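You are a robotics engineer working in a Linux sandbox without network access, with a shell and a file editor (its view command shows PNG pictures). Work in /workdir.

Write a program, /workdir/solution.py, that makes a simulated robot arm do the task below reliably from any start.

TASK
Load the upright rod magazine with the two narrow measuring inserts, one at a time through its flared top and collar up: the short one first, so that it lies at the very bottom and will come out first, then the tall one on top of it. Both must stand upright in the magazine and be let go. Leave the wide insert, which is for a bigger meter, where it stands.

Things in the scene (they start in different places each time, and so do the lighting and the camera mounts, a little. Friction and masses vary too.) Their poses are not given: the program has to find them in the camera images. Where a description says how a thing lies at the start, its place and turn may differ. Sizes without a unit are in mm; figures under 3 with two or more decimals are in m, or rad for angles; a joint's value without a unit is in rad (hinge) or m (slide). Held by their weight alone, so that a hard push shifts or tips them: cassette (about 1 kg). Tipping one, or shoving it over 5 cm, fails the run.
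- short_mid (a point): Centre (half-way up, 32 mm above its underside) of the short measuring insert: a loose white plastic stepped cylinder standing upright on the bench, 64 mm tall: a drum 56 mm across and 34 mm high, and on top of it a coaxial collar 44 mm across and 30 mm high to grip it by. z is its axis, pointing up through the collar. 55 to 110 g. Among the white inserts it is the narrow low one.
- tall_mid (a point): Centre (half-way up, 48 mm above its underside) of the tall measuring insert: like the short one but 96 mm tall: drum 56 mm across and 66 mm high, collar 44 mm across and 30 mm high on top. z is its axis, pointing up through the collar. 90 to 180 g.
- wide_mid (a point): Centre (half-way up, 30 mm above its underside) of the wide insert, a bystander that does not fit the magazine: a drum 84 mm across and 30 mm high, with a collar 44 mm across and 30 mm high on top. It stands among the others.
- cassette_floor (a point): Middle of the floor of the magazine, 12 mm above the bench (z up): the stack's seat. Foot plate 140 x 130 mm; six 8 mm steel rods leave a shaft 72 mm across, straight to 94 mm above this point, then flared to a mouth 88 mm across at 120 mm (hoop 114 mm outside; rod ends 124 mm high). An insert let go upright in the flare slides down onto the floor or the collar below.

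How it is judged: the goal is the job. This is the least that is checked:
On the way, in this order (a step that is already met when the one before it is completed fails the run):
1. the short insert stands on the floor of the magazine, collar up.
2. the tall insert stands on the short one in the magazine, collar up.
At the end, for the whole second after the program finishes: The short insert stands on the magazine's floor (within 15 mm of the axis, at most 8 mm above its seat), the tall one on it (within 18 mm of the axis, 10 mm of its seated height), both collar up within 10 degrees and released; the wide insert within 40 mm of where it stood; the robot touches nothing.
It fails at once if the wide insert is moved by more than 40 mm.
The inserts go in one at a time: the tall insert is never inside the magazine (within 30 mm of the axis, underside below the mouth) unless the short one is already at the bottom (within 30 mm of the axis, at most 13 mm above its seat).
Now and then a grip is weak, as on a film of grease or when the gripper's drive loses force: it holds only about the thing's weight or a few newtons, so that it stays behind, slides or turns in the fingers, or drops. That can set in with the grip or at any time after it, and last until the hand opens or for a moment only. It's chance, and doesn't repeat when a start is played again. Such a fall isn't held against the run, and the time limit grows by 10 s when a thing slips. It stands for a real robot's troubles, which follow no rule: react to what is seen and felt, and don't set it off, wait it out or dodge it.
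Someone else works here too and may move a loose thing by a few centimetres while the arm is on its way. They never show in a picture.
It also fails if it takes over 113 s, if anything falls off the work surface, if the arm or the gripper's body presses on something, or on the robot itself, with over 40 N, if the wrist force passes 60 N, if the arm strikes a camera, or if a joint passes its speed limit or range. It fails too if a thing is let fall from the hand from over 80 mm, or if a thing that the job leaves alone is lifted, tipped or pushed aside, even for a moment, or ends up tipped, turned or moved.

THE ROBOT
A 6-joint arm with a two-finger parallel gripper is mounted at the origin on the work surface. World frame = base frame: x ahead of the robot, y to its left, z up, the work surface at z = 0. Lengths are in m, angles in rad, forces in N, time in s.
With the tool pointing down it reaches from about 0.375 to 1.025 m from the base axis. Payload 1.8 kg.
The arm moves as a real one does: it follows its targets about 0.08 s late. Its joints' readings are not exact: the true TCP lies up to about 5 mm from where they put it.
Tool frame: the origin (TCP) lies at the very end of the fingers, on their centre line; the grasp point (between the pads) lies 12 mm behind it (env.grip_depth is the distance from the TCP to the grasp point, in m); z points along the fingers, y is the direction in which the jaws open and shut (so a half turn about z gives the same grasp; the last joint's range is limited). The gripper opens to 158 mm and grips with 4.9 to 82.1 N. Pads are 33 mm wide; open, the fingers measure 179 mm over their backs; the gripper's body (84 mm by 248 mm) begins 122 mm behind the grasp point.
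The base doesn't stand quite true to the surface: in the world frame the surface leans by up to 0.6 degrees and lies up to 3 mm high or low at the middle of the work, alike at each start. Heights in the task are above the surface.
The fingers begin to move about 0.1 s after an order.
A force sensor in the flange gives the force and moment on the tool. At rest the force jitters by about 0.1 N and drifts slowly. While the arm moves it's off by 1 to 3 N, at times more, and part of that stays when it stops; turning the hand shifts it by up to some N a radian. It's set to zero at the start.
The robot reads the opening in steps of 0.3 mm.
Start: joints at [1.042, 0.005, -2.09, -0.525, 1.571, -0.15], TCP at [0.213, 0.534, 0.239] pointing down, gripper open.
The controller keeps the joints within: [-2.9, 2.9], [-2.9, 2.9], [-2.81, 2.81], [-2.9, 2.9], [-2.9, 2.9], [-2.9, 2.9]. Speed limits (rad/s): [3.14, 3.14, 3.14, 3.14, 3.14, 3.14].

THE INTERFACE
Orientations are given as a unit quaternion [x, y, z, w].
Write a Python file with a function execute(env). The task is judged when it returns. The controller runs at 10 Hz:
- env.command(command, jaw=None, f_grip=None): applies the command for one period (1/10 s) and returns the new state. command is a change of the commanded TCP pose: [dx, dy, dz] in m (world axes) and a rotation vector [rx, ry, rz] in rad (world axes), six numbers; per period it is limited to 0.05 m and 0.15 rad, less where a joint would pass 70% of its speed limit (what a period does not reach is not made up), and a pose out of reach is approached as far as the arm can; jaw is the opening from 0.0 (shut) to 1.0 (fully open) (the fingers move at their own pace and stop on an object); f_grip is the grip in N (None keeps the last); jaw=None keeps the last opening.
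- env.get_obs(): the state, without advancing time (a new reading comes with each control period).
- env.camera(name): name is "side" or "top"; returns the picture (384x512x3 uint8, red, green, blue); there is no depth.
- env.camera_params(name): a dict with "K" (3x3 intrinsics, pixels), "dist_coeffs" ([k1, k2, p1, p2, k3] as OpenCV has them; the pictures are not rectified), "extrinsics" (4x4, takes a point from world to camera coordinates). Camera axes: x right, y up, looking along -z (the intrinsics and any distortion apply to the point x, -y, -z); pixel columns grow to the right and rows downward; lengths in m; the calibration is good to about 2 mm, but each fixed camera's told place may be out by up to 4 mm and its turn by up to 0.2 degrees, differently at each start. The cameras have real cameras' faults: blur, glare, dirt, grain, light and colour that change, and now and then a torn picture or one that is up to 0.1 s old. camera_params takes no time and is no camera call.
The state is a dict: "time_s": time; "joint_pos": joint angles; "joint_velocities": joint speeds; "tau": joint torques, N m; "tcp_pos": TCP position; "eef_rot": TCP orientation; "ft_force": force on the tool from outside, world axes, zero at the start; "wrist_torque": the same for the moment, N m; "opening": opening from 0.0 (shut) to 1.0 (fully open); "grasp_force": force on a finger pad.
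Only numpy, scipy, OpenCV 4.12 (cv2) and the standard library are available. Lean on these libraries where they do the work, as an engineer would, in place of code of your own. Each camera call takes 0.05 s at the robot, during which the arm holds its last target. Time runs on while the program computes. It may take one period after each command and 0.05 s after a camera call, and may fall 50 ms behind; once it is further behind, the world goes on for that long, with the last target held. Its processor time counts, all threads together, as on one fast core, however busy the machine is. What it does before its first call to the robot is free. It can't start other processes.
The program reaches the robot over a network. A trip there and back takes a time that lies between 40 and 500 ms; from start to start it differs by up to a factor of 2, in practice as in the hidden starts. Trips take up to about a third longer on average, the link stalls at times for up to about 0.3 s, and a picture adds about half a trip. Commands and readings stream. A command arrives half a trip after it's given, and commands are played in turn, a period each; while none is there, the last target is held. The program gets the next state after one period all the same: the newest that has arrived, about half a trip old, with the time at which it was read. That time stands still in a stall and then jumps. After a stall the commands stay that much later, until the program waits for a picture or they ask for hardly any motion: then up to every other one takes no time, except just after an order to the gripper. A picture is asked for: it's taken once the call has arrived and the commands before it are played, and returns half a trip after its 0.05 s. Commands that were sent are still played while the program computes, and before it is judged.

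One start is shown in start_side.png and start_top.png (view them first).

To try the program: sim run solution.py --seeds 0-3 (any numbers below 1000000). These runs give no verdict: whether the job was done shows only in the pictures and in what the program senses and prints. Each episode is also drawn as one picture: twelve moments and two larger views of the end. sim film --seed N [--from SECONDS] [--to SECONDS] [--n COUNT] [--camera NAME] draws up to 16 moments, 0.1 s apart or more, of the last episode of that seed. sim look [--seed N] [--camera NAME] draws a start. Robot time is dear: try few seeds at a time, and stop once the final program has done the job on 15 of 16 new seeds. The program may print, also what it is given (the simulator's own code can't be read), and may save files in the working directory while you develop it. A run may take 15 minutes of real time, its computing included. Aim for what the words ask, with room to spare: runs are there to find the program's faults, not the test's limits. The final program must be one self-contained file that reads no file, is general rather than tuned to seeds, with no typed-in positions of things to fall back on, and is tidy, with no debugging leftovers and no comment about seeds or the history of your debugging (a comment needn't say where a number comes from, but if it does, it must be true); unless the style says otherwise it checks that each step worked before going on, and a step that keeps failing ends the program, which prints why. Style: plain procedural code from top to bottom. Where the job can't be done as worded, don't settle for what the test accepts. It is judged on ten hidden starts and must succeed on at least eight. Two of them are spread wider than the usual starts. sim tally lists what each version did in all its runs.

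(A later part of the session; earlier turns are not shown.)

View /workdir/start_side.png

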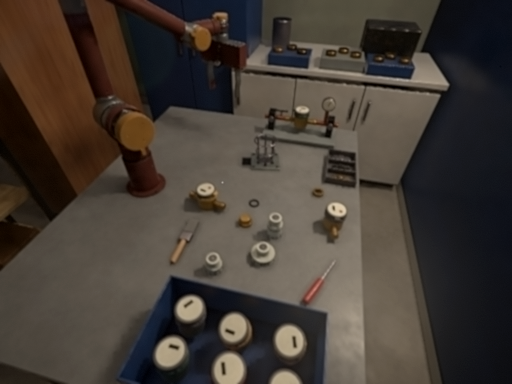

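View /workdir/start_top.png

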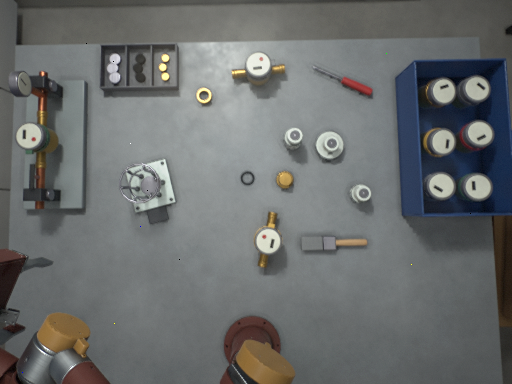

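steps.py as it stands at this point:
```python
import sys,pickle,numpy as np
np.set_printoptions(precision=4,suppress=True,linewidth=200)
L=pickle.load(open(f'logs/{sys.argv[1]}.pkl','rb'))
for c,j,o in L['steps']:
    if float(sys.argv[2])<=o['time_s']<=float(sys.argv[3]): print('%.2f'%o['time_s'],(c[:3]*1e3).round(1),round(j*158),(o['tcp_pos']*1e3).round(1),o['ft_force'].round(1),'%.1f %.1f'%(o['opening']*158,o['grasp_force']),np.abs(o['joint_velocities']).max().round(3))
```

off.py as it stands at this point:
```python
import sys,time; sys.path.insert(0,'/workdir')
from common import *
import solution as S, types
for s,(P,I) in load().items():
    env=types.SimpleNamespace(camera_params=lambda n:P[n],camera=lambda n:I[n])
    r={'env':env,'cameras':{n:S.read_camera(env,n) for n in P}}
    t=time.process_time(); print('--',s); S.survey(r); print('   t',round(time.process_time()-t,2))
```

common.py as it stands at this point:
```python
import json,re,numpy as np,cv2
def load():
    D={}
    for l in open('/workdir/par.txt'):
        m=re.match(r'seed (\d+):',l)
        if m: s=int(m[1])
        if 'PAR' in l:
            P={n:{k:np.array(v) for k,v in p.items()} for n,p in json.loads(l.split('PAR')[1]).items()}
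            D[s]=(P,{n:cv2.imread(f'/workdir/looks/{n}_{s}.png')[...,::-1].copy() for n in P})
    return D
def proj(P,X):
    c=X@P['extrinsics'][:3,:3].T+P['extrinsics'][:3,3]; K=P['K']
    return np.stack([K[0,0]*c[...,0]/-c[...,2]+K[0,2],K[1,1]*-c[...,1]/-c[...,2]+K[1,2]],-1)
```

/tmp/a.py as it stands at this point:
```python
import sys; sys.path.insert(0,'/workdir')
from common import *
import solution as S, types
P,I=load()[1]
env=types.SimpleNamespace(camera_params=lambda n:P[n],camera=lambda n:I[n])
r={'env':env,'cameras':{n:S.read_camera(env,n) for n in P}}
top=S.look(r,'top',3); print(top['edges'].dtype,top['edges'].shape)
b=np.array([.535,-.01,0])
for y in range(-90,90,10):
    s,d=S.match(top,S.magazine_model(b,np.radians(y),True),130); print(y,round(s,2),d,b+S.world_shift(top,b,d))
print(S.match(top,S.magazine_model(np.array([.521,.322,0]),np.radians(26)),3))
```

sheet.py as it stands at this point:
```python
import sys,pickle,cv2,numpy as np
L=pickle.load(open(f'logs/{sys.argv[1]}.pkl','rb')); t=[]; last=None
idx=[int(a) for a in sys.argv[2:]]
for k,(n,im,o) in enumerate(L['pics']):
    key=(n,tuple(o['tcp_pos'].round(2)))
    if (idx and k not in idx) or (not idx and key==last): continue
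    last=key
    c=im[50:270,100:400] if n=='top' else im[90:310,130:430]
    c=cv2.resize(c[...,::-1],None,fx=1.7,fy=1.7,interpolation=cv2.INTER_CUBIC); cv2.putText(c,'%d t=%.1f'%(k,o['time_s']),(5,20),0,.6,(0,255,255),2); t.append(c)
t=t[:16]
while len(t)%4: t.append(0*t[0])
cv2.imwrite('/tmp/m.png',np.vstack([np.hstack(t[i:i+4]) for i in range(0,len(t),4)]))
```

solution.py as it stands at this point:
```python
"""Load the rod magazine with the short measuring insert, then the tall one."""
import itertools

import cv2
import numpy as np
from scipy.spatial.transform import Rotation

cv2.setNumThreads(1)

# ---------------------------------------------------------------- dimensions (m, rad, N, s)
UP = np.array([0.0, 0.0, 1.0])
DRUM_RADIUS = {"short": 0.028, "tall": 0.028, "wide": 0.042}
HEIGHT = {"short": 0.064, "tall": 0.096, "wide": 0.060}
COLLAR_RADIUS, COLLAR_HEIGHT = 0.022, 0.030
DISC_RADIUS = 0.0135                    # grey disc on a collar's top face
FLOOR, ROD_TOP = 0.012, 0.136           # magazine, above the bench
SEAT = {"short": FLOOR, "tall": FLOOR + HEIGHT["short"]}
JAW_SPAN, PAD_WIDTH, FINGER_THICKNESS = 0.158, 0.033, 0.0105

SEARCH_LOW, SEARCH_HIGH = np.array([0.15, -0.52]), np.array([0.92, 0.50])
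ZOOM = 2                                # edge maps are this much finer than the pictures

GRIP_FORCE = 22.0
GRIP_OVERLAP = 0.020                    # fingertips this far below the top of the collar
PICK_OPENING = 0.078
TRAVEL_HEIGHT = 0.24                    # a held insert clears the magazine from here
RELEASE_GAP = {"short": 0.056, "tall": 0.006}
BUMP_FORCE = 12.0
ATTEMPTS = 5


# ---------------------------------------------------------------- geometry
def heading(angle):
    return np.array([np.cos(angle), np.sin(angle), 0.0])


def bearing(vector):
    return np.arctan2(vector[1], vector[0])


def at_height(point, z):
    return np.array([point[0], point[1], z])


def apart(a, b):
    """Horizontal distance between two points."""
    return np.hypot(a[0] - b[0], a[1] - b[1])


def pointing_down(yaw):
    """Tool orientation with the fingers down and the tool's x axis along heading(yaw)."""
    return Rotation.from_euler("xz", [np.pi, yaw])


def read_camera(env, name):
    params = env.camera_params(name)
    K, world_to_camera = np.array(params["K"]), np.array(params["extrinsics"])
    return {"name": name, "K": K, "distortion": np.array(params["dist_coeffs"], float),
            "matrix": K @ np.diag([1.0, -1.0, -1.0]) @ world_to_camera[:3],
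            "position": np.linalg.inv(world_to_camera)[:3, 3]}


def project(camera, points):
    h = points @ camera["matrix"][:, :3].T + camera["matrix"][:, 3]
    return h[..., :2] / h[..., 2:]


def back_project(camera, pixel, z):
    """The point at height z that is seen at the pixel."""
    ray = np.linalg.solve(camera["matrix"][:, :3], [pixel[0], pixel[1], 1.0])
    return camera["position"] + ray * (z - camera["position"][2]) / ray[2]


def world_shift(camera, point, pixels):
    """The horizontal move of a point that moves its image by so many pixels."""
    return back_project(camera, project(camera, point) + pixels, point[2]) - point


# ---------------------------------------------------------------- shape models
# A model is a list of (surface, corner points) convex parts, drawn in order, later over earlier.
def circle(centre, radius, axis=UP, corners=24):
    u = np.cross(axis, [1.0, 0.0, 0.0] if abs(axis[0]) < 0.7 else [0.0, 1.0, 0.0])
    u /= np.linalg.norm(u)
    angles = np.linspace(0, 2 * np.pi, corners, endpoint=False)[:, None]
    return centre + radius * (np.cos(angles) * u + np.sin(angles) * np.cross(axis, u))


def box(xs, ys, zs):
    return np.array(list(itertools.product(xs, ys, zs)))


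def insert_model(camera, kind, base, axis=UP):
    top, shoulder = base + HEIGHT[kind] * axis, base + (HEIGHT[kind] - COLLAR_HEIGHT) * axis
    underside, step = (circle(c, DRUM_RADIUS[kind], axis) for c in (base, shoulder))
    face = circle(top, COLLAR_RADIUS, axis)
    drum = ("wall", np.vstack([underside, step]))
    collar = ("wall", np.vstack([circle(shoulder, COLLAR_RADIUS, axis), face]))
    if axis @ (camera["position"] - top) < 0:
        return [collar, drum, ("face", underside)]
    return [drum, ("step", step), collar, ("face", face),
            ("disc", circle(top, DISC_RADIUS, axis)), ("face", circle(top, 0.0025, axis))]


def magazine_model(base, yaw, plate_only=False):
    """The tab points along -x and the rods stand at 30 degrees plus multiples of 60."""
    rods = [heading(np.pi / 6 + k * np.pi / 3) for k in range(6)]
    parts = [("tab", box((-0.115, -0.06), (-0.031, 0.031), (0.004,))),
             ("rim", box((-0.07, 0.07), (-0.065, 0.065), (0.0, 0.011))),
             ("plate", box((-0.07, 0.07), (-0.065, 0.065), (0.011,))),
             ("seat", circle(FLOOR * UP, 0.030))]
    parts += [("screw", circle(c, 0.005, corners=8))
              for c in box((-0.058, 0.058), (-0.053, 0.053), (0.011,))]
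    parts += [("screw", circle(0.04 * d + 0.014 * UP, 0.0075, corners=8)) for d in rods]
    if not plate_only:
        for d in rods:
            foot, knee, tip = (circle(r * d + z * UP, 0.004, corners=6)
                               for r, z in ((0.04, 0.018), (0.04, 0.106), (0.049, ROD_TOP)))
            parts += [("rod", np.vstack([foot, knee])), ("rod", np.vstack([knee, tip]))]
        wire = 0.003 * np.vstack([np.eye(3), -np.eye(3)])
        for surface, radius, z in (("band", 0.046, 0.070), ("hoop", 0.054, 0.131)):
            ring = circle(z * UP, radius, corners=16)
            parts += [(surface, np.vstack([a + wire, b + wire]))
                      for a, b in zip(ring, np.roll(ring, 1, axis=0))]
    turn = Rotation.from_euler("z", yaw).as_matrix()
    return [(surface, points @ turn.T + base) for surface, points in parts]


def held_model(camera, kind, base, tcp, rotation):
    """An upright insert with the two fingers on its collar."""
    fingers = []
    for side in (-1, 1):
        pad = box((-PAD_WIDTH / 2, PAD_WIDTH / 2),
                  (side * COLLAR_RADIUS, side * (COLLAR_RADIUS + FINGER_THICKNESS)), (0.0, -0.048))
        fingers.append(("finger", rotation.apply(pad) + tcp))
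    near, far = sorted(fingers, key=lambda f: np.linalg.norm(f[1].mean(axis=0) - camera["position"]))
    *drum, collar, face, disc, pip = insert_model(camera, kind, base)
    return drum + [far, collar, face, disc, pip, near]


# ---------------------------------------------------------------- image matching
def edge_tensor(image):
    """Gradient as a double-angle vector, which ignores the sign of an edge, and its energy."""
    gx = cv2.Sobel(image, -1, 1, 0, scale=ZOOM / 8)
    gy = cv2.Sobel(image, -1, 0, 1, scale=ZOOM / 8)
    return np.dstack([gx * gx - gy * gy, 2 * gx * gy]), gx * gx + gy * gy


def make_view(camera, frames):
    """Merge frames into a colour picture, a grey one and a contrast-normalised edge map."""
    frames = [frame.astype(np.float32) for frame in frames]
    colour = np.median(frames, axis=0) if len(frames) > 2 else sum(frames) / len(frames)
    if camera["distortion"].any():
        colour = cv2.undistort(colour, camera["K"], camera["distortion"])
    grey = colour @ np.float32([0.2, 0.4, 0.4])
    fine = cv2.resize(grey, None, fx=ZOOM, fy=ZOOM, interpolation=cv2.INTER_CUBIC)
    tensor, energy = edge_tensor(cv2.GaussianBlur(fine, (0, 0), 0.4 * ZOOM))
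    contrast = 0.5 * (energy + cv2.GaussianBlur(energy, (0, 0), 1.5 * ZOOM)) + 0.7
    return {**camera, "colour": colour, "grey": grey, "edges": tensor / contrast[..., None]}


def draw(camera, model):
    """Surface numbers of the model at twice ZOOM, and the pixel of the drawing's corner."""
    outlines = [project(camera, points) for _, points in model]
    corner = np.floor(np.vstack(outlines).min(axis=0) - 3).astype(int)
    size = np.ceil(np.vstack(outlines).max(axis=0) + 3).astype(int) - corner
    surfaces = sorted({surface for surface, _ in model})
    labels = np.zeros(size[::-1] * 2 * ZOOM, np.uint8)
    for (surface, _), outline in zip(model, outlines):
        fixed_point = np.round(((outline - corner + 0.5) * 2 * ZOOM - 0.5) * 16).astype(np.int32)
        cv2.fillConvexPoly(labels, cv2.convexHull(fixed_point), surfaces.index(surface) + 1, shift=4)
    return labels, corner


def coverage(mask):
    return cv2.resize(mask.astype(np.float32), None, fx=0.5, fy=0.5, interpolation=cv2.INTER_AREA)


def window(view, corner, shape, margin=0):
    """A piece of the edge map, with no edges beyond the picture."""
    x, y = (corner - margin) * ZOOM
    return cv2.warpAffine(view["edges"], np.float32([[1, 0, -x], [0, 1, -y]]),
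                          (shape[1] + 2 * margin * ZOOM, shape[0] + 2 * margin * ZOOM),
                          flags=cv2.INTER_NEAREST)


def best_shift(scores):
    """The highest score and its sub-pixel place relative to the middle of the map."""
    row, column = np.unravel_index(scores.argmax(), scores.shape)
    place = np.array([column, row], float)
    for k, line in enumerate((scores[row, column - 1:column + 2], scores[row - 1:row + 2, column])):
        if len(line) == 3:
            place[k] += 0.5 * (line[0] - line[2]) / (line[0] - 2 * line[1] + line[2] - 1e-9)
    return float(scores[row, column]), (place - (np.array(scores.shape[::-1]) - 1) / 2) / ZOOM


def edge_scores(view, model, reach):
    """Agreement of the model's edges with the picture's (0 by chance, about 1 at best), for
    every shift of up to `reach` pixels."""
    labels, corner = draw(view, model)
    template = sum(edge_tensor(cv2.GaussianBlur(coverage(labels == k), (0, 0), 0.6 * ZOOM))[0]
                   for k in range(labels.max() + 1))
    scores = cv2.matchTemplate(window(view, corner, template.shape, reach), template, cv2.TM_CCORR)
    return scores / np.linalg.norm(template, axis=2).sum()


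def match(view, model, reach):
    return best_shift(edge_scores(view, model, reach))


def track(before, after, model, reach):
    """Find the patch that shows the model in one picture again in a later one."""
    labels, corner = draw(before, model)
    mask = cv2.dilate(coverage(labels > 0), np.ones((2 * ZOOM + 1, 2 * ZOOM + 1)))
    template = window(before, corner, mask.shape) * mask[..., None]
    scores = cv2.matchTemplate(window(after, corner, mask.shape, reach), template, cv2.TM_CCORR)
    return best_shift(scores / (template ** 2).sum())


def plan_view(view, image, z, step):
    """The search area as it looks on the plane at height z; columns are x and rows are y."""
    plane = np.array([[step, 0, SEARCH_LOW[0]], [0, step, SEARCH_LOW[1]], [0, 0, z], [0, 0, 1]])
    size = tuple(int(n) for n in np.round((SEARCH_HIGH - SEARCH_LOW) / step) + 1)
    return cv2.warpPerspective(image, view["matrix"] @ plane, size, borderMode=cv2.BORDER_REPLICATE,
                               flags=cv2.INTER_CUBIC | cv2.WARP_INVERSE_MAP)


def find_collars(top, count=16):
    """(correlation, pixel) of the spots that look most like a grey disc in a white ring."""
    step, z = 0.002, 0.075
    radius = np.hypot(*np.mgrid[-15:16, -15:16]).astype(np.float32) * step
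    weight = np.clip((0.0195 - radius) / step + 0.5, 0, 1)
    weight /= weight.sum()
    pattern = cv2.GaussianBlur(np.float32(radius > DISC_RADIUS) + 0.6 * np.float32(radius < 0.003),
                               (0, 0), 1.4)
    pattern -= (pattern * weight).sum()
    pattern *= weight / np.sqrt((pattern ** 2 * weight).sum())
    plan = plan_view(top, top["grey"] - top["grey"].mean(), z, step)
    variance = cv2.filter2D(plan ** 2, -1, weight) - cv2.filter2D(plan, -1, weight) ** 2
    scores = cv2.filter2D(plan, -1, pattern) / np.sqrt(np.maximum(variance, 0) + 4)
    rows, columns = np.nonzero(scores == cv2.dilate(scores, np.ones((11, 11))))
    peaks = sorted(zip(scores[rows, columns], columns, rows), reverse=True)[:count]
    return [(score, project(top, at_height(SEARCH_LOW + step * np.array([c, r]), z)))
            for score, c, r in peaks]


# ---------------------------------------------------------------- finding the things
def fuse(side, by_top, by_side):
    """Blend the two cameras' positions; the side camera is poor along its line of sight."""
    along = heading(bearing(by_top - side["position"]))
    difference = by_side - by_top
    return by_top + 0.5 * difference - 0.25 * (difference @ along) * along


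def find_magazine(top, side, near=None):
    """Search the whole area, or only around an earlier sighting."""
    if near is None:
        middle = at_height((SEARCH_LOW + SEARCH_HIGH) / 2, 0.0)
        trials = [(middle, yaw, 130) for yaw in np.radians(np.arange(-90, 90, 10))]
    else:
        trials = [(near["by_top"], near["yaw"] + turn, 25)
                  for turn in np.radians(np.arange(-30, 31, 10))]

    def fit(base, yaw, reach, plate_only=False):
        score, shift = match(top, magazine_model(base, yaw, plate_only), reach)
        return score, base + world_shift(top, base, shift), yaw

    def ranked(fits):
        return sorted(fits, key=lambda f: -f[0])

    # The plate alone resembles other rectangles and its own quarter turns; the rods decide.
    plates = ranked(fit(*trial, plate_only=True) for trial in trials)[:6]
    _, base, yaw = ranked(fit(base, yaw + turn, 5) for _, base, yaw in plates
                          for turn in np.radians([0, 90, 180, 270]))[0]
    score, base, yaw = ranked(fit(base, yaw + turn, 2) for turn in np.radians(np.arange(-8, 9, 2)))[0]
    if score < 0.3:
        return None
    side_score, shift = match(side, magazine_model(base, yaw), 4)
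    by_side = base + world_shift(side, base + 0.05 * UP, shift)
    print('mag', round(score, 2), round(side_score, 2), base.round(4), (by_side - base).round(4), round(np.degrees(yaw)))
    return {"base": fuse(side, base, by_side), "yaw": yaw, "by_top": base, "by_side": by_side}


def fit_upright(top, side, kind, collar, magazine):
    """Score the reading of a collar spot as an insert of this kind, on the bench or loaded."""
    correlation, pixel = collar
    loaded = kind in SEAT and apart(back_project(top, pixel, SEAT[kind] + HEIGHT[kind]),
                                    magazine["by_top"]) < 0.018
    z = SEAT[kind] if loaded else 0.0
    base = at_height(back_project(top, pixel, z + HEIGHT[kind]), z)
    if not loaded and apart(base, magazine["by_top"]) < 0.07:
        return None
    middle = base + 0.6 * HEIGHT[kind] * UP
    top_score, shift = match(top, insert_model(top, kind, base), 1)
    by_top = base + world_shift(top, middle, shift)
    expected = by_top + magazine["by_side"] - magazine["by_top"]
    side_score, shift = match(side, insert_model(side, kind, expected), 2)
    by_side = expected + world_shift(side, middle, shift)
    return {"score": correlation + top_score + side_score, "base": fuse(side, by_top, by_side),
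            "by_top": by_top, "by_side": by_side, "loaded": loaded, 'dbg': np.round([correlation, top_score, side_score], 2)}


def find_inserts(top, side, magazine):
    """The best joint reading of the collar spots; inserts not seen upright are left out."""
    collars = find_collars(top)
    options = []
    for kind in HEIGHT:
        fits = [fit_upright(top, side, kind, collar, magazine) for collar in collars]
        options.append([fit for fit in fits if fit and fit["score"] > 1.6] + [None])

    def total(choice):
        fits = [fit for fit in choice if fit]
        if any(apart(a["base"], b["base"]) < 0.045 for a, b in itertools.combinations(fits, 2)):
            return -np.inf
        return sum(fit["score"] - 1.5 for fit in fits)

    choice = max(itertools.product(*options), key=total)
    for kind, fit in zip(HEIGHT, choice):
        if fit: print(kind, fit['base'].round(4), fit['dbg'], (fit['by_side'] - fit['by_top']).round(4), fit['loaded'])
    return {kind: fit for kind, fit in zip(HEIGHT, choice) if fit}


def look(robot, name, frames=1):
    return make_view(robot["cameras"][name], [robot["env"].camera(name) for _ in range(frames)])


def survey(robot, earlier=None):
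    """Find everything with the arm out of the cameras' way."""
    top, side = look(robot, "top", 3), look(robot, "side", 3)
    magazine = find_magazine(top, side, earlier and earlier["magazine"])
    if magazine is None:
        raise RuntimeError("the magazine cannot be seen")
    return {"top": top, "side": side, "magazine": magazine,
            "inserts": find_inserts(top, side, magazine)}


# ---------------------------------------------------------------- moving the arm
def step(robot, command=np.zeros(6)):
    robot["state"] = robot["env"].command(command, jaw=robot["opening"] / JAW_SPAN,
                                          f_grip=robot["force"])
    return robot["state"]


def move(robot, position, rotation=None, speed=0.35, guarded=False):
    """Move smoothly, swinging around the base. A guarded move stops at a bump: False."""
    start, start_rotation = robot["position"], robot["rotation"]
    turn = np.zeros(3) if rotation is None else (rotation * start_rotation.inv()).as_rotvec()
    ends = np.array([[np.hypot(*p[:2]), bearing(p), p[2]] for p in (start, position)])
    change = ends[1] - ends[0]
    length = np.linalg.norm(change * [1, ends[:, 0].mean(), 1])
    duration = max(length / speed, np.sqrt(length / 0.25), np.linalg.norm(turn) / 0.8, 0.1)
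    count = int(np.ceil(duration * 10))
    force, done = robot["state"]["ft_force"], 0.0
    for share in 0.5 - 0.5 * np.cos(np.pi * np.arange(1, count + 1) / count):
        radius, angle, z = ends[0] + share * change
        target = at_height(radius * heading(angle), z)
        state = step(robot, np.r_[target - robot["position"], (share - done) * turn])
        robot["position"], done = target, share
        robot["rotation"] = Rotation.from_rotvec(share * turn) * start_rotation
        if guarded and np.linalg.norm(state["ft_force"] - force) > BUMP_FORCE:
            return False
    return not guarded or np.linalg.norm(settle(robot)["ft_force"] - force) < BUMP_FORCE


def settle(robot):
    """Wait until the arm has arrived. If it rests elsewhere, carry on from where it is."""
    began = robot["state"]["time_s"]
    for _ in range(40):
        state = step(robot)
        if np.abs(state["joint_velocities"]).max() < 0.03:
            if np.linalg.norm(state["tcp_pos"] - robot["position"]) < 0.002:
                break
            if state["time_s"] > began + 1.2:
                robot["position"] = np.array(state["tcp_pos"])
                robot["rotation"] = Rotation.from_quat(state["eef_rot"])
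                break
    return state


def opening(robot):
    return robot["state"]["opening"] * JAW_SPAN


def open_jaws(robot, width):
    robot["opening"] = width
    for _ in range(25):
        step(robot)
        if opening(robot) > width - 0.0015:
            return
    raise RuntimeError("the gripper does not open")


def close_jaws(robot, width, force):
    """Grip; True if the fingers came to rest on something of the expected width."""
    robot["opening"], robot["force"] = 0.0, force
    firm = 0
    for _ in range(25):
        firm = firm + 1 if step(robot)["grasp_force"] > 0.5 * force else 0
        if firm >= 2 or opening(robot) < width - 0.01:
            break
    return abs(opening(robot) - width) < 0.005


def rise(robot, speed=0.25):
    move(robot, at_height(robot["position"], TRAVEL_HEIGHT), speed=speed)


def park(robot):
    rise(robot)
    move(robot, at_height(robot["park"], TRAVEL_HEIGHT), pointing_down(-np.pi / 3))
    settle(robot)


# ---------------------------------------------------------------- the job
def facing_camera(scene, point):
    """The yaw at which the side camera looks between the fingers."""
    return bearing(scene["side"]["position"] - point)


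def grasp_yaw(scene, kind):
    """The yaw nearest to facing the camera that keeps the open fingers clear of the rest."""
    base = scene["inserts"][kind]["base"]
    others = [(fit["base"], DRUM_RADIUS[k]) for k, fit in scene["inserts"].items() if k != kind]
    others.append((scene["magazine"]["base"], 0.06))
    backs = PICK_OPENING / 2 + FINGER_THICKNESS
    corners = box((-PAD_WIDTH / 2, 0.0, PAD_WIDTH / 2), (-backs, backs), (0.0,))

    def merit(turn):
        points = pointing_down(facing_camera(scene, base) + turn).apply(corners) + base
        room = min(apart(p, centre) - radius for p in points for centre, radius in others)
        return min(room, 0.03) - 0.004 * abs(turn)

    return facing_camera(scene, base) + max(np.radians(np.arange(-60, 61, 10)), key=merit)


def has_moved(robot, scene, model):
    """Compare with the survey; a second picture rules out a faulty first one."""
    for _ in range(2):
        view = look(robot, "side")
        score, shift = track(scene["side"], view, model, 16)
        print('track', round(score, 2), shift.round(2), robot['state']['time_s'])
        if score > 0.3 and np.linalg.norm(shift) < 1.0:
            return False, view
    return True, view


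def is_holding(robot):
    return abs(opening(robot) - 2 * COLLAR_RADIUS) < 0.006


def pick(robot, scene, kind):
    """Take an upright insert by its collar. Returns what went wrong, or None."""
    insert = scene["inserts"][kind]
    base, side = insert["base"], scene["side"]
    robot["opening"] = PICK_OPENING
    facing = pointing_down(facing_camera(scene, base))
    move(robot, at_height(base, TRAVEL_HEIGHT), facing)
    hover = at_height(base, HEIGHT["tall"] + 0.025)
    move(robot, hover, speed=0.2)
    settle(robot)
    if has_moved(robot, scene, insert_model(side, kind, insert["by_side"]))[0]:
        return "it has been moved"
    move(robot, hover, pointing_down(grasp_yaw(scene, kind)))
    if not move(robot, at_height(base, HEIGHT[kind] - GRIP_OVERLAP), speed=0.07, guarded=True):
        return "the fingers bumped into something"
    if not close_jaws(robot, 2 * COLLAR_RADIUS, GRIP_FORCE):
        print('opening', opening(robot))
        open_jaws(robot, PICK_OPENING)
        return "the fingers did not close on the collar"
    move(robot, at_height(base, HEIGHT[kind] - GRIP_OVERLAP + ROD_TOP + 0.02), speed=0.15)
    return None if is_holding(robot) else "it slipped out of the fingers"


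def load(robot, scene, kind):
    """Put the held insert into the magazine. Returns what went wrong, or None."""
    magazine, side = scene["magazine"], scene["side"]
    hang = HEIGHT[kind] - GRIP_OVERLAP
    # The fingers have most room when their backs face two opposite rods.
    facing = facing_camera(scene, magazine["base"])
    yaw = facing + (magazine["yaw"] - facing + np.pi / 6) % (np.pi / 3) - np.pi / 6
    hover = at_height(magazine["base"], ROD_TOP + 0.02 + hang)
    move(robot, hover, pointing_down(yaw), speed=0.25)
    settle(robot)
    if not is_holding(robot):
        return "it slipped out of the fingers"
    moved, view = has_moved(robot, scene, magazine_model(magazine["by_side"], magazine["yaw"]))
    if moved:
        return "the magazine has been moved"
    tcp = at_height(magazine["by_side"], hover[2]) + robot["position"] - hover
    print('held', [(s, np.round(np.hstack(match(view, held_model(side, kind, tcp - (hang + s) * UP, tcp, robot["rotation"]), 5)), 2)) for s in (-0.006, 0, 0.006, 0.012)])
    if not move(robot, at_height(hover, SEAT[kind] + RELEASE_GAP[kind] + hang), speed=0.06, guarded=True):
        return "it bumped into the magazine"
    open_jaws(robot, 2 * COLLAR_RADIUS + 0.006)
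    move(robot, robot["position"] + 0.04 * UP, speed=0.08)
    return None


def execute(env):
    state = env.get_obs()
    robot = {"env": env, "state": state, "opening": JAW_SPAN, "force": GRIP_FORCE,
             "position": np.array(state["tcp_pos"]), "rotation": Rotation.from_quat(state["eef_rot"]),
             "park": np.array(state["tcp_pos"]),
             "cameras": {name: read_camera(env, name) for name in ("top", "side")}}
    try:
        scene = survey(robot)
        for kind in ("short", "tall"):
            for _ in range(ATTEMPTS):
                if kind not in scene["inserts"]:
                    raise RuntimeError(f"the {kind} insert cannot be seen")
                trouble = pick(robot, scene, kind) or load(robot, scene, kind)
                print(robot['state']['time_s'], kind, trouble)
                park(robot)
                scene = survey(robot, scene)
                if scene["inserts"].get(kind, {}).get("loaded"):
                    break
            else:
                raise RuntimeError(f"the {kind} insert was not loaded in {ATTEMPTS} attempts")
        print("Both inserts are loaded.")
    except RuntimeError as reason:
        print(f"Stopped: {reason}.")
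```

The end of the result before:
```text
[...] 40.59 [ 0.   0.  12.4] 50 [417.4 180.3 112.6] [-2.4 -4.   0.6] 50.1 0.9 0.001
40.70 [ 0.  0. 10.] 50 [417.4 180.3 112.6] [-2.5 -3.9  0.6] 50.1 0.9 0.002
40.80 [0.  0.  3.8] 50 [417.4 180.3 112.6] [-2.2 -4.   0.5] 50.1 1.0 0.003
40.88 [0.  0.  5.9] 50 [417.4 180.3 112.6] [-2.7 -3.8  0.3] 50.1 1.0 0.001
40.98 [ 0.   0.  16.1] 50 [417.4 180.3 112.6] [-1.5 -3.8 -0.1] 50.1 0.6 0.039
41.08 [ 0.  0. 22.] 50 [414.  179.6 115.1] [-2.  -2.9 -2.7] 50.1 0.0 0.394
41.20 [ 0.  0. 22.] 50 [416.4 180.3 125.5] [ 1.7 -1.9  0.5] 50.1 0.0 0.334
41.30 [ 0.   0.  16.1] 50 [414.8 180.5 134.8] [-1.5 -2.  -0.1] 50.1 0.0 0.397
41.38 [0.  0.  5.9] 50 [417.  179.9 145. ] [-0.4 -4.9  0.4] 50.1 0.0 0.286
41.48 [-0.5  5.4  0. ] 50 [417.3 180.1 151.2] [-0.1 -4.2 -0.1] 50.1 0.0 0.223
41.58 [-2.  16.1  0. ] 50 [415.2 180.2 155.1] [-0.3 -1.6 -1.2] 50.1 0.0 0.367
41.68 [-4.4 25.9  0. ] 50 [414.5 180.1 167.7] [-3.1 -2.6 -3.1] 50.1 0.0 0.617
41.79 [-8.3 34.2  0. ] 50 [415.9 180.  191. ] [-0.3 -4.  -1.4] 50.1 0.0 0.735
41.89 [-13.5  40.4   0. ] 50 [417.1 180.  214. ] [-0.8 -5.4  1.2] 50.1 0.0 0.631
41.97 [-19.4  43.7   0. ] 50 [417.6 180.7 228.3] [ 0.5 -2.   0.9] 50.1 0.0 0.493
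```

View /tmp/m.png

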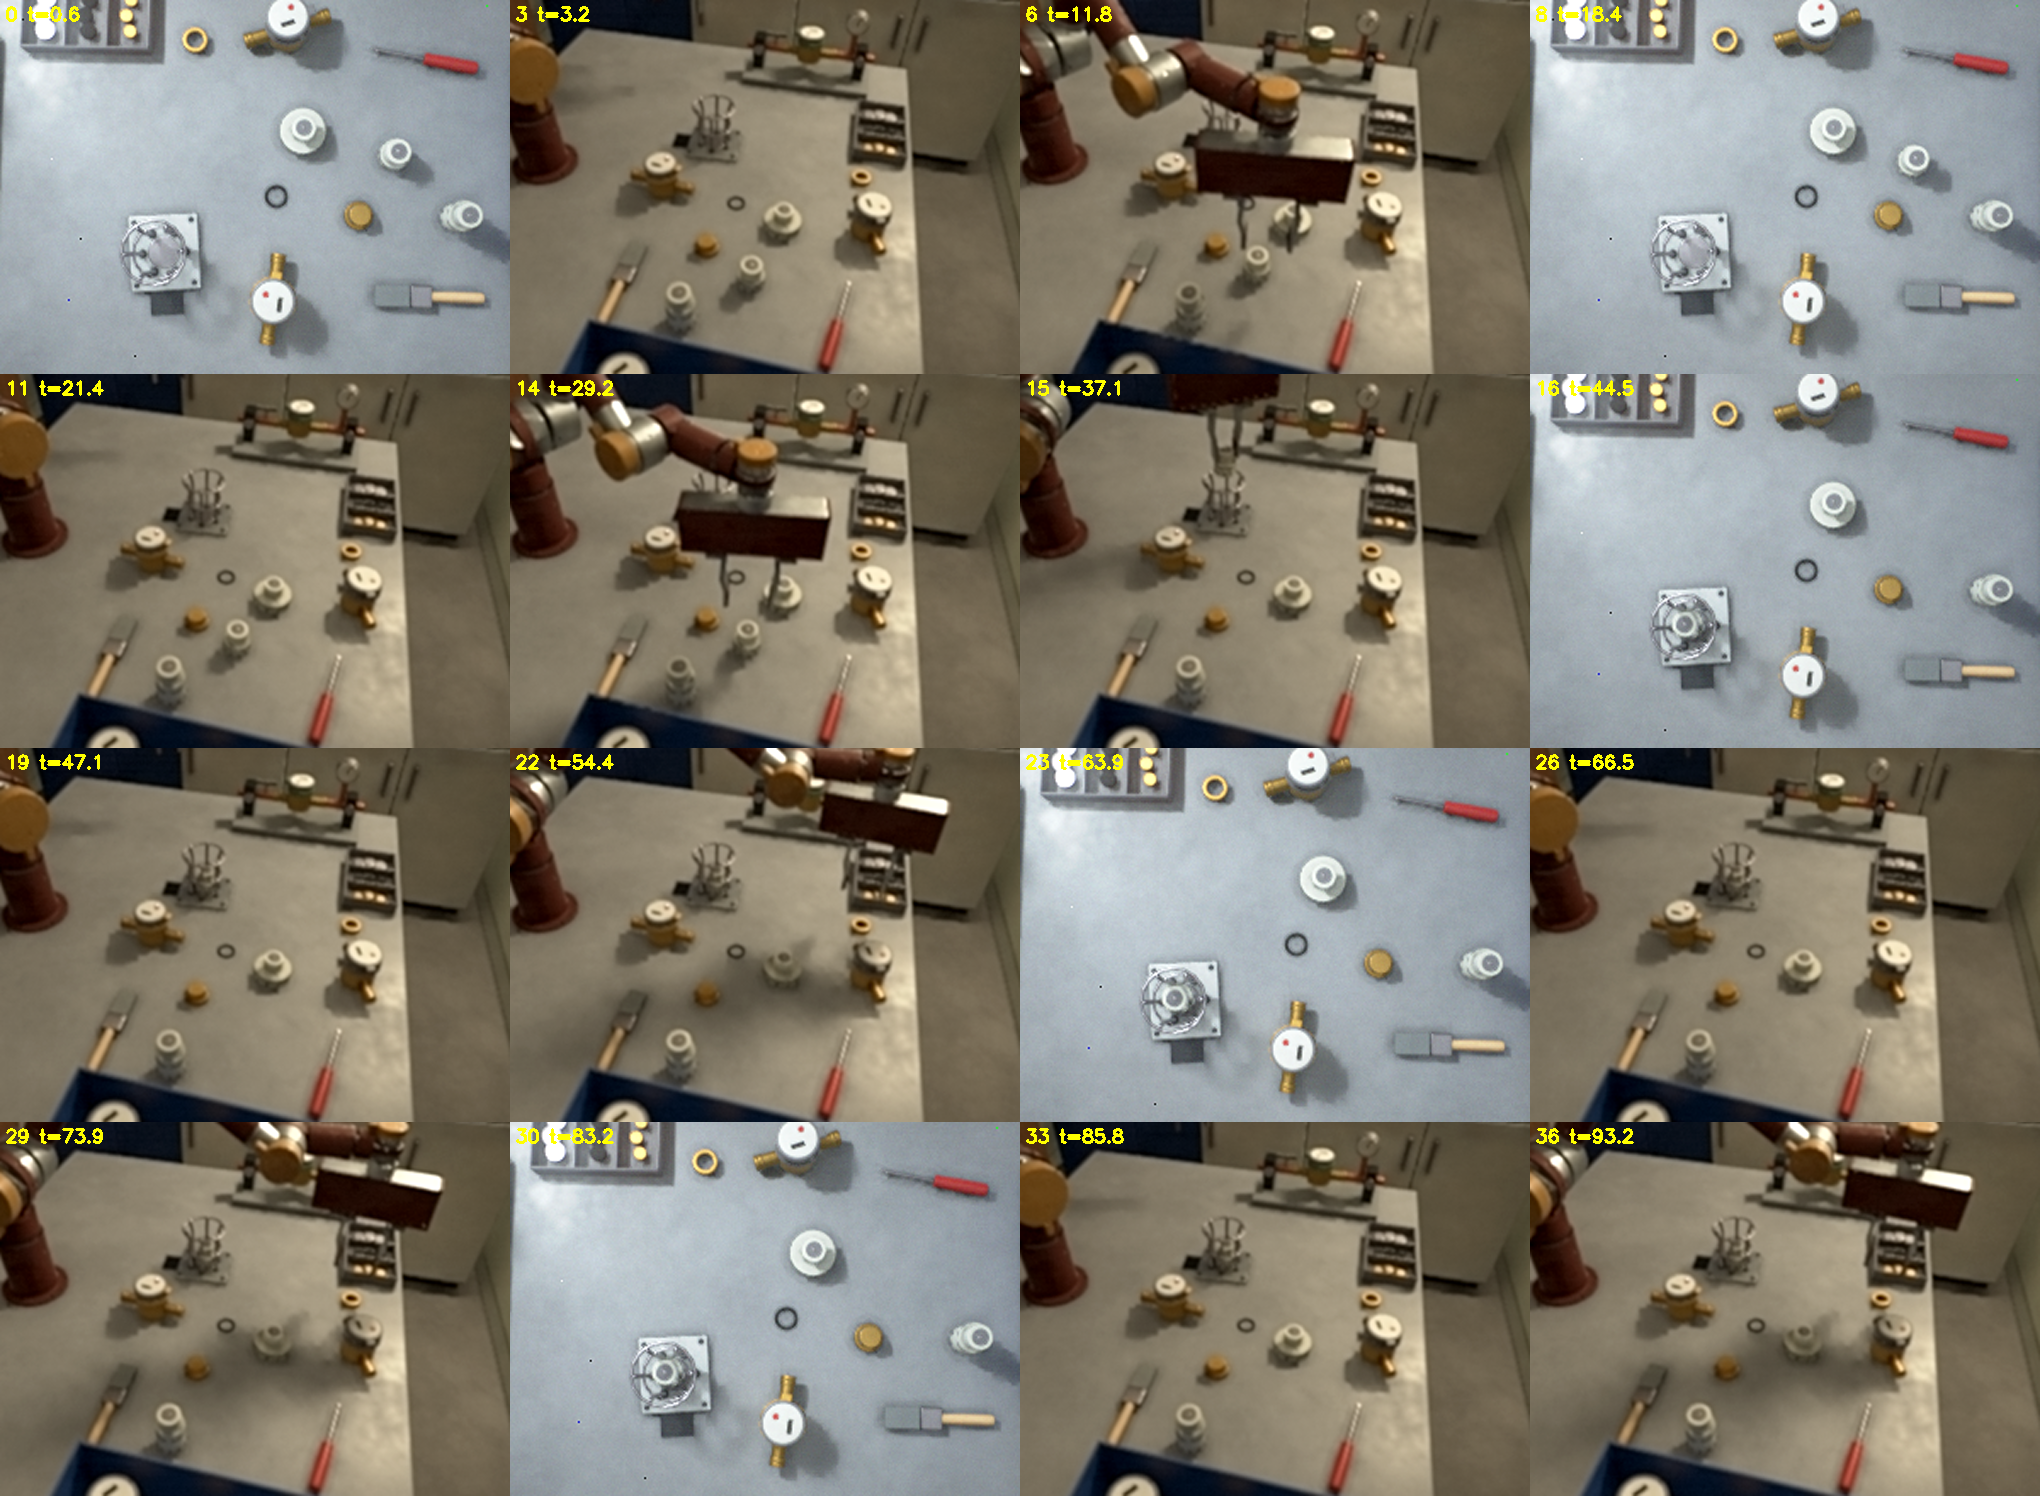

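```bash
cd /workdir; cat > tear.py <<'E'
import pickle,glob,cv2,numpy as np
def hp(im):
    g=cv2.GaussianBlur(im.mean(2).astype('f4'),(0,0),1.2); return cv2.Sobel(g,-1,1,0)
r=[]
for f in glob.glob('logs/*.pkl'):
    P=pickle.load(open(f,'rb'))['pics']
    for k in range(len(P)-1):
        a,b=P[k],P[k+1]
        if a[0]==b[0] and np.abs(a[2]['tcp_pos']-b[2]['tcp_pos']).max()<.002:
            x,y=(hp(i[1]).reshape(24,-1) for i in(a,b)); c=(x*y).sum(1)/np.sqrt((x*x).sum(1)*(y*y).sum(1))
            r.append((c.min(),np.median(c),f,k,a[0],c.argmin()))
r.sort(); print(len(r)); [print(x) for x in r[:14]]
E
python3 tear.py; python3 steps.py 4977071 8.8 9; python3 steps.py 5192614 7.6 7.8
```

```text
54
(np.float32(0.64241976), np.float32(0.9845296), 'logs/5192614.pkl', 25, 'top', np.int64(0))
(np.float32(0.6430735), np.float32(0.9813762), 'logs/5192614.pkl', 1, 'top', np.int64(0))
(np.float32(0.6464116), np.float32(0.9842443), 'logs/5192614.pkl', 24, 'top', np.int64(0))
(np.float32(0.64928645), np.float32(0.98468375), 'logs/5192614.pkl', 17, 'top', np.int64(0))
(np.float32(0.65721035), np.float32(0.98254794), 'logs/5192614.pkl', 8, 'top', np.int64(0))
(np.float32(0.6575409), np.float32(0.98060095), 'logs/5192614.pkl', 0, 'top', np.int64(0))
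(np.float32(0.6630942), np.float32(0.981746), 'logs/5192614.pkl', 9, 'top', np.int64(0))
(np.float32(0.66587675), np.float32(0.985373), 'logs/5192614.pkl', 16, 'top', np.int64(0))
(np.float32(0.9826879), np.float32(0.99789345), 'logs/4977071.pkl', 8, 'top', np.int64(0))
(np.float32(0.9828399), np.float32(0.9984536), 'logs/4977071.pkl', 24, 'top', np.int64(0))
(np.float32(0.9829472), np.float32(0.9983094), 'logs/4977071.pkl', 9, 'top', np.int64(0))
(np.float32(0.9830373), np.float32(0.99802506), 'logs/4977071.pkl', 38, 'top', np.int64(0))
(np.float32(0.9835546), np.float32(0.99831915), 'logs/4977071.pkl', 0, 'top', np.int64(0))
(np.float32(0.9837199), np.float32(0.99842715), 'logs/4977071.pkl', 16, 'top', np.int64(0))
8.80 [ -3.1 -11.1   0.1] 78 [639.5 -51.1 246. ] [-1.3 -2.9 -0.6] 78.0 0.0 0.576
8.90 [-2.  -6.7  0. ] 78 [638.3 -87.1 246.2] [ 0.3 -4.8 -1.7] 78.0 0.0 0.529
9.00 [-0.7 -2.2  0. ] 78 [ 635.5 -120.   246.3] [ 1.  -4.5 -0.8] 78.0 0.0 0.477
7.62 [ 0.   0.  -5.9] 78 [ 509.4 -143.2  224.6] [-3.8 -1.6  2.8] 78.0 0.0 0.605
7.72 [0. 0. 0.] 78 [ 508.6 -142.9  197.8] [-4.8 -1.6 -1.5] 78.0 0.0 0.775
```

```bash
cd /workdir; python3 - <<'E'
s=open('solution.py').read()
def rep(a,b):
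    global s
    assert s.count(a)==1,a
    s=s.replace(a,b)
def between(a,b,new):
    global s
    i=s.index(a); j=s.index(b,i) if b else len(s); s=s[:i]+new+s[j:]
rep('np.array([0.15, -0.52]), np.array([0.92, 0.50])','np.array([0.08, -0.56]), np.array([0.92, 0.50])')
rep('"short": 0.056','"short": 0.054')
between('def held_model','# ---------------------------------------------------------------- image matching','''def held_model(camera, kind, base, tcp, rotation):
    """An upright insert with the two fingers on its collar; above the pads they bend outward."""
    fingers = []
    for side in (-1, 1):
        tip, pad_end, knee, root = (
            rotation.apply(box((-PAD_WIDTH / 2, PAD_WIDTH / 2),
                               side * (COLLAR_RADIUS + out + np.array([0, FINGER_THICKNESS])),
                               (-back,))) + tcp
            for back, out in ((0.0, 0.0), (0.048, 0.0), (0.075, 0.007), (0.105, 0.005)))
        fingers.append([("finger", np.vstack(ends))
                        for ends in ((tip, pad_end), (pad_end, knee), (knee, root))])
    near, far = sorted(fingers, key=lambda f: apart(f[0][1].mean(axis=0), camera["position"]))
    drum, shoulder, *collar = insert_model(camera, kind, base)
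    return [drum, shoulder] + far + collar + near


''')
rep('''    return {**camera, "colour": colour, "grey": grey, "edges": tensor / contrast[..., None]}
''','''    smooth = cv2.GaussianBlur(colour, (0, 0), 1.5) + 10
    hue = smooth / smooth.sum(axis=2, keepdims=True)
    tint = np.abs(hue - np.median(hue[::4, ::4], axis=(0, 1))).sum(axis=2)
    return {**camera, "grey": grey, "tint": tint, "edges": tensor / contrast[..., None]}


def frames_agree(first, second):
    """False if a detailed band of rows differs between the frames, as when one is torn."""
    a, b = (cv2.Sobel(cv2.GaussianBlur(frame.mean(axis=2), (0, 0), 1.2), -1, 1, 0).reshape(24, -1)
            for frame in (first, second))
    energy = np.sqrt((a * a).sum(axis=1) * (b * b).sum(axis=1))
    return not np.any(((a * b).sum(axis=1) < 0.6 * energy) & (energy > np.percentile(energy, 30)))
''')
rep('Merge frames into a colour picture, a grey one and a contrast-normalised edge map.','Merge frames into maps of brightness, of tint (0 for the bench\'s hue) and of edges.')
rep('''    rows, columns = np.nonzero(scores''','''    tint = cv2.blur(plan_view(top, top["tint"], z, step), (15, 15))
    scores[tint > COLOURED] = 0
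    rows, columns = np.nonzero(scores''')
rep("(scores == cv2.dilate(scores, np.ones((11, 11))))","((scores > 0.4) & (scores == cv2.dilate(scores, np.ones((11, 11)))))")
rep('\nGRIP_FORCE =','COLOURED = 0.09                         # tint of brass or paint; white and grey things have less\n\nGRIP_FORCE =')
rep('the pictures\n\nCOLOURED','the pictures\nCOLOURED') if 'the pictures\n\nCOLOURED' in s else None
between('def fuse','def find_magazine','''def fuse(side, by_top, by_side, side_score):
    """Blend the two cameras' positions; the side camera is poor along its line of sight."""
    along = heading(bearing(by_top - side["position"]))
    difference = (by_side - by_top) * (side_score > CLEARLY_SEEN)
    return by_top + 0.5 * difference - 0.25 * (difference @ along) * along


''')
rep('\n\nGRIP_FORCE =','\nCLEARLY_SEEN = 0.33                     # edge score above which a fit\'s position is trusted\n\nGRIP_FORCE =')
rep('fuse(side, base, by_side), "yaw": yaw, "by_top": base, "by_side": by_side}','fuse(side, base, by_side, side_score), "yaw": yaw,\n            "by_top": base, "by_side": by_side, "side_score": side_score}')
between('def fit_upright','def find_inserts','''def fit_upright(scene, earlier, kind, collar):
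    """Score the reading of a collar spot as an insert of this kind, on the bench or loaded."""
    top, side, magazine = scene["top"], scene["side"], scene["magazine"]
    correlation, pixel = collar
    loaded = kind in SEAT and apart(back_project(top, pixel, SEAT[kind] + HEIGHT[kind]),
                                    magazine["by_top"]) < 0.018
    z = SEAT[kind] if loaded else 0.0
    base = at_height(back_project(top, pixel, z + HEIGHT[kind]), z)
    if not loaded and apart(base, magazine["by_top"]) < 0.07:
        return None
    middle = base + 0.6 * HEIGHT[kind] * UP
    model = insert_model(top, kind, base)
    top_score, shift = match(top, model, 1)
    if top_score < 0.25:
        return None
    if earlier:
        # An insert is either where it was, or at a spot where the picture has changed.
        before = earlier["inserts"].get(kind)
        stayed = before and apart(before["by_top"], base) < 0.01
        if not stayed and track(top, earlier["top"], model, 0)[0] > 0.8:
            return None
    by_top = base + world_shift(top, middle, shift)
    expected = by_top + (magazine["by_side"] - magazine["by_top"]) * (magazine["side_score"] > CLEARLY_SEEN)
    side_score, shift = match(side, insert_model(side, kind, expected), 2)
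    by_side = expected + world_shift(side, middle, shift)
    if loaded:
        side_score += 0.2               # the rods hide part of it
    return {"score": correlation + top_score + side_score, "loaded": loaded,
            "base": fuse(side, by_top, by_side, side_score), "by_top": by_top, "by_side": by_side, 'dbg': np.round([correlation, top_score, side_score], 2)}


''')
rep('def find_inserts(top, side, magazine)','def find_inserts(scene, earlier)')
rep('collars = find_collars(top)','collars = find_collars(scene["top"])')
rep('fit_upright(top, side, kind, collar, magazine) for','fit_upright(scene, earlier, kind, collar) for')
rep('> 1.6] + [None]','> 1.5] + [None]'); rep('fit["score"] - 1.5 for','fit["score"] - 1.4 for')
between('def look(','# ---------------------------------------------------------------- moving','''def look(robot, name):
    return make_view(robot["cameras"][name], [robot["env"].camera(name)])


def look_closely(robot, name):
    """Two frames, and a third to outvote a torn one."""
    frames = [robot["env"].camera(name) for _ in range(2)]
    if not frames_agree(*frames):
        print('TORN')
        frames.append(robot["env"].camera(name))
    return make_view(robot["cameras"][name], frames)


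def survey(robot, earlier=None):
    """Find everything, with the arm out of the cameras' way."""
    scene = {name: look_closely(robot, name) for name in ("top", "side")}
    scene["magazine"] = find_magazine(scene["top"], scene["side"], earlier and earlier["magazine"])
    if scene["magazine"] is None:
        raise RuntimeError("the magazine cannot be seen")
    scene["inserts"] = find_inserts(scene, earlier)
    return scene


''')
rep('speed=0.35, guarded','speed=0.3, guarded')
between('def has_moved','def is_holding','''def displacement(robot, scene, model, centre):
    """How far a thing has moved since the survey (None if it is not found), and the picture.

    A move or a loss counts only when a second picture confirms it.
    """
    shifts = []
    for _ in range(3):
        view = look(robot, "side")
        score, shift = track(scene["side"], view, model, 16)
        print('track', round(score, 2), shift.round(2), robot['state']['time_s'])
        if score > 0.25 and np.linalg.norm(shift) < 0.7:
            return np.zeros(3), view
        if score > 0.5 and any(np.linalg.norm(shift - other) < 0.7 for other in shifts):
            return world_shift(view, centre, shift), view
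        shifts.append(shift)
    return None, view


''')
between('def pick(','    move(robot, hover, pointing_down(grasp_yaw','''def pick(robot, scene, kind):
    """Take an upright insert by its collar. Returns what went wrong, or None."""
    insert = scene["inserts"][kind]
    robot["opening"] = PICK_OPENING
    move(robot, at_height(insert["base"], TRAVEL_HEIGHT),
         pointing_down(facing_camera(scene, insert["base"])))
    move(robot, at_height(insert["base"], HEIGHT["tall"] + 0.02), speed=0.2)
    settle(robot)
    shift, _ = displacement(robot, scene, insert_model(scene["side"], kind, insert["by_side"]),
                            insert["by_side"] + 0.6 * HEIGHT[kind] * UP)
    if shift is None:
        return "it is no longer where it was"
    base = insert["base"] + shift
    hover = at_height(base, HEIGHT["tall"] + 0.02)
''')
rep('grasp_yaw(scene, kind)))','grasp_yaw(scene, kind, base)))')
between('def grasp_yaw','def displacement','''def room_map(scene, ignore):
    """A function giving the horizontal distance from points to the nearest obstacle."""
    step, top = 0.004, scene["top"]
    free = np.uint8(plan_view(top, top["tint"], 0.04, step) < 1.5 * COLOURED)
    things = [(fit["base"], DRUM_RADIUS[k]) for k, fit in scene["inserts"].items() if k != ignore]
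    for centre, radius in things + [(scene["magazine"]["base"], 0.06)]:
        cell = np.round((centre[:2] - SEARCH_LOW) / step)
        cv2.circle(free, (int(cell[0]), int(cell[1])), round(radius / step), 0, -1)
    distance = step * cv2.distanceTransform(free, cv2.DIST_L2, 5)
    return lambda points: map_coordinates(distance.T, ((points[:, :2] - SEARCH_LOW) / step).T,
                                          order=1, mode="nearest")


def finger_room(room, point, yaw, width):
    """The least distance from the fingertips, open so wide, to an obstacle."""
    backs = width / 2 + FINGER_THICKNESS
    corners = box((-PAD_WIDTH / 2, 0.0, PAD_WIDTH / 2), (-backs, backs), (0.0,))
    return room(pointing_down(yaw).apply(corners) + point).min()


def grasp_yaw(scene, kind, base):
    """The yaw nearest to facing the camera that keeps the open fingers clear of the rest."""
    room, facing = room_map(scene, kind), facing_camera(scene, base)
    return max(facing + np.radians(np.arange(-70, 71, 10)),
               key=lambda yaw: min(finger_room(room, base, yaw, PICK_OPENING), 0.03)
               - 0.004 * abs(yaw - facing))


''')
rep('from scipy.spatial','from scipy.ndimage import map_coordinates\nfrom scipy.spatial')
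between('    moved, view = has_moved','def execute','''    shift, view = displacement(robot, scene, magazine_model(magazine["by_side"], magazine["yaw"]),
                               magazine["by_side"] + 0.05 * UP)
    if shift is None or shift.any():
        return "the magazine has been moved"
    across, sag = held_offset(robot, view, kind, magazine, hover)
    target = at_height(hover - across, SEAT[kind] + RELEASE_GAP[kind] + hang + sag)
    move(robot, at_height(target, hover[2]), speed=0.03)
    if not move(robot, target, speed=0.05, guarded=True):
        return "it bumped into the magazine"
    open_jaws(robot, 2 * COLLAR_RADIUS + 0.005)
    move(robot, at_height(target, max(target[2], ROD_TOP) + 0.025), speed=0.05)
    return None


''')
rep('def load(','''def held_offset(robot, view, kind, magazine, hover):
    """How far the held insert is beside the magazine's axis, and how much lower than planned.

    Both are taken from one picture, so the errors of camera and arm drop out.
    """
    hang = HEIGHT[kind] - GRIP_OVERLAP
    tcp = at_height(magazine["by_side"], hover[2]) + robot["position"] - hover
    fits = [(*match(view, held_model(view, kind, tcp - (hang + slip) * UP, tcp, robot["rotation"]), 3),
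             slip) for slip in (-0.006, 0.0, 0.006, 0.012, 0.018)]
    score, shift, slip = max(fits, key=lambda fit: fit[0])
    base = tcp - (hang + slip) * UP
    sideways = heading(bearing(base - view["position"]) + np.pi / 2)
    pixels_per_metre = (project(view, base + 0.01 * np.array([sideways, -UP])) - project(view, base)) / 0.01
    across, lower = np.linalg.solve(pixels_per_metre.T, shift)
    print('held', round(score, 2), 'across', round(across * 1e3, 1), 'slip', slip, 'lower', round((lower + slip) * 1e3, 1))
    if score < 0.25 or magazine["side_score"] < CLEARLY_SEEN:
        return np.zeros(3), 0.0
    return np.clip(across, -0.012, 0.012) * sideways, max(slip + lower, 0.0)


def load(''')
open('solution.py','w').write(s)
E
python3 off.py | grep -v mag | awk '/^--/{printf "\n%s ",$2} /^(short|tall|wide)/{printf "%s %s %s %s|",$1,$2,$3,$4} /^   t/{printf $2}'; cat > /tmp/a.py <<'E'
import sys; sys.path.insert(0,'/workdir')
from common import *
import solution as S, types
t=[]
for s,(P,I) in load().items():
    env=types.SimpleNamespace(camera_params=lambda n:P[n],camera=lambda n:I[n])
    r={'env':env,'cameras':{n:S.read_camera(env,n) for n in P}}
    v=S.look(r,'top'); m=S.plan_view(v,v['tint'],.04,.004); g=S.plan_view(v,v['grey'],.04,.004)
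    im=np.dstack([g]*3).clip(0,255).astype('u1'); im[m>.09]=(0,200,255); im[m>.135]=(0,0,255); t.append(im)
cv2.imwrite('/tmp/m.png',np.vstack([np.hstack(t[i:i+8]) for i in (0,8,16)]))
E
python3 /tmp/a.py
```

View /tmp/m.png

```text

1 short [ 0.3988 -0.2196|tall [ 0.5505 -0.1396|wide [ 0.4419 -0.1214|1.55
2 short [ 0.5074 -0.1451|tall [ 0.5681 -0.3221|wide [ 0.6893 -0.0429|1.52
3 short [ 0.6073 -0.2397|tall [ 0.4944 -0.3572|wide [ 0.647 -0.0698|1.53
4 short [ 0.4796 -0.1504|tall [ 0.4443 -0.2526|wide [ 0.6657 -0.2233|1.78
5 short [ 0.5799 0.0225|tall [ 0.5455 -0.1802|wide [ 0.4811 -0.2908|1.53
6 short [ 0.5689 -0.0713|tall [ 0.5876 -0.1928|wide [ 0.7467 -0.2321|1.71
7 short [ 0.4902 -0.213|tall [ 0.5882 -0.2214|wide [0.6422 0.0029 0.|1.57
8 short [ 0.6192 -0.2077|tall [ 0.4935 -0.2957|wide [ 0.624 -0.0485|1.37
9 short [0.5188 0.0723 0.|tall [ 0.4515 -0.0965|wide [ 0.6224 -0.2264|1.52
10 short [ 0.5536 -0.2289|tall [ 0.4874 -0.3584|wide [ 0.5902 -0.0542|1.66
11 short [ 0.5246 -0.3399|tall [ 0.4478 -0.1535|wide [ 0.4196 -0.3041|1.64
12 short [0.6928 0.0868 0.|tall [ 0.4729 -0.2227|wide [ 0.4918 -0.0939|1.5
13 short [ 0.5527 -0.0673|tall [ 0.7008 -0.1605|wide [ 0.6142 -0.2104|1.36
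14 short [ 0.685 -0.1734|tall [ 0.6949 -0.0516|wide [ 0.4998 -0.307|1.58
15 short [ 0.3744 -0.297|tall [ 0.638 -0.1079|wide [ 0.6766 -0.2062|1.57
16 short [ 0.6114 -0.1839|tall [ 0.5323 -0.337|wide [ 0.436 -0.1299|1.56
17 short [ 0.4947 -0.2418|tall [ 0.4113 -0.2777|wide [ 0.4702 -0.143|1.55
18 short [ 0.6297 -0.1574|tall [ 0.3835 -0.3794|wide [ 0.6309 0.0052|1.52
19 short [ 0.3636 -0.3855|tall [ 0.6277 -0.0487|wide [ 0.6097 -0.1917|1.5
20 short [ 0.5313 -0.295|tall [ 0.5984 -0.1062|wide [ 0.4575 -0.126|1.41
21 short [ 0.6368 -0.1842|tall [ 0.4977 -0.19|wide [ 0.521 -0.0865|1.49
22 short [ 0.5831 -0.2329|tall [0.7091 0.0282 0.|wide [ 0.6742 -0.3098|1.52
23 short [ 0.6042 -0.1687|tall [ 0.4694 -0.1663|wide [ 0.6363 -0.0372|1.42
24 short [ 0.5545 -0.0907|tall [ 0.4303 -0.3869|wide [ 0.6278 -0.0037|1.48
```

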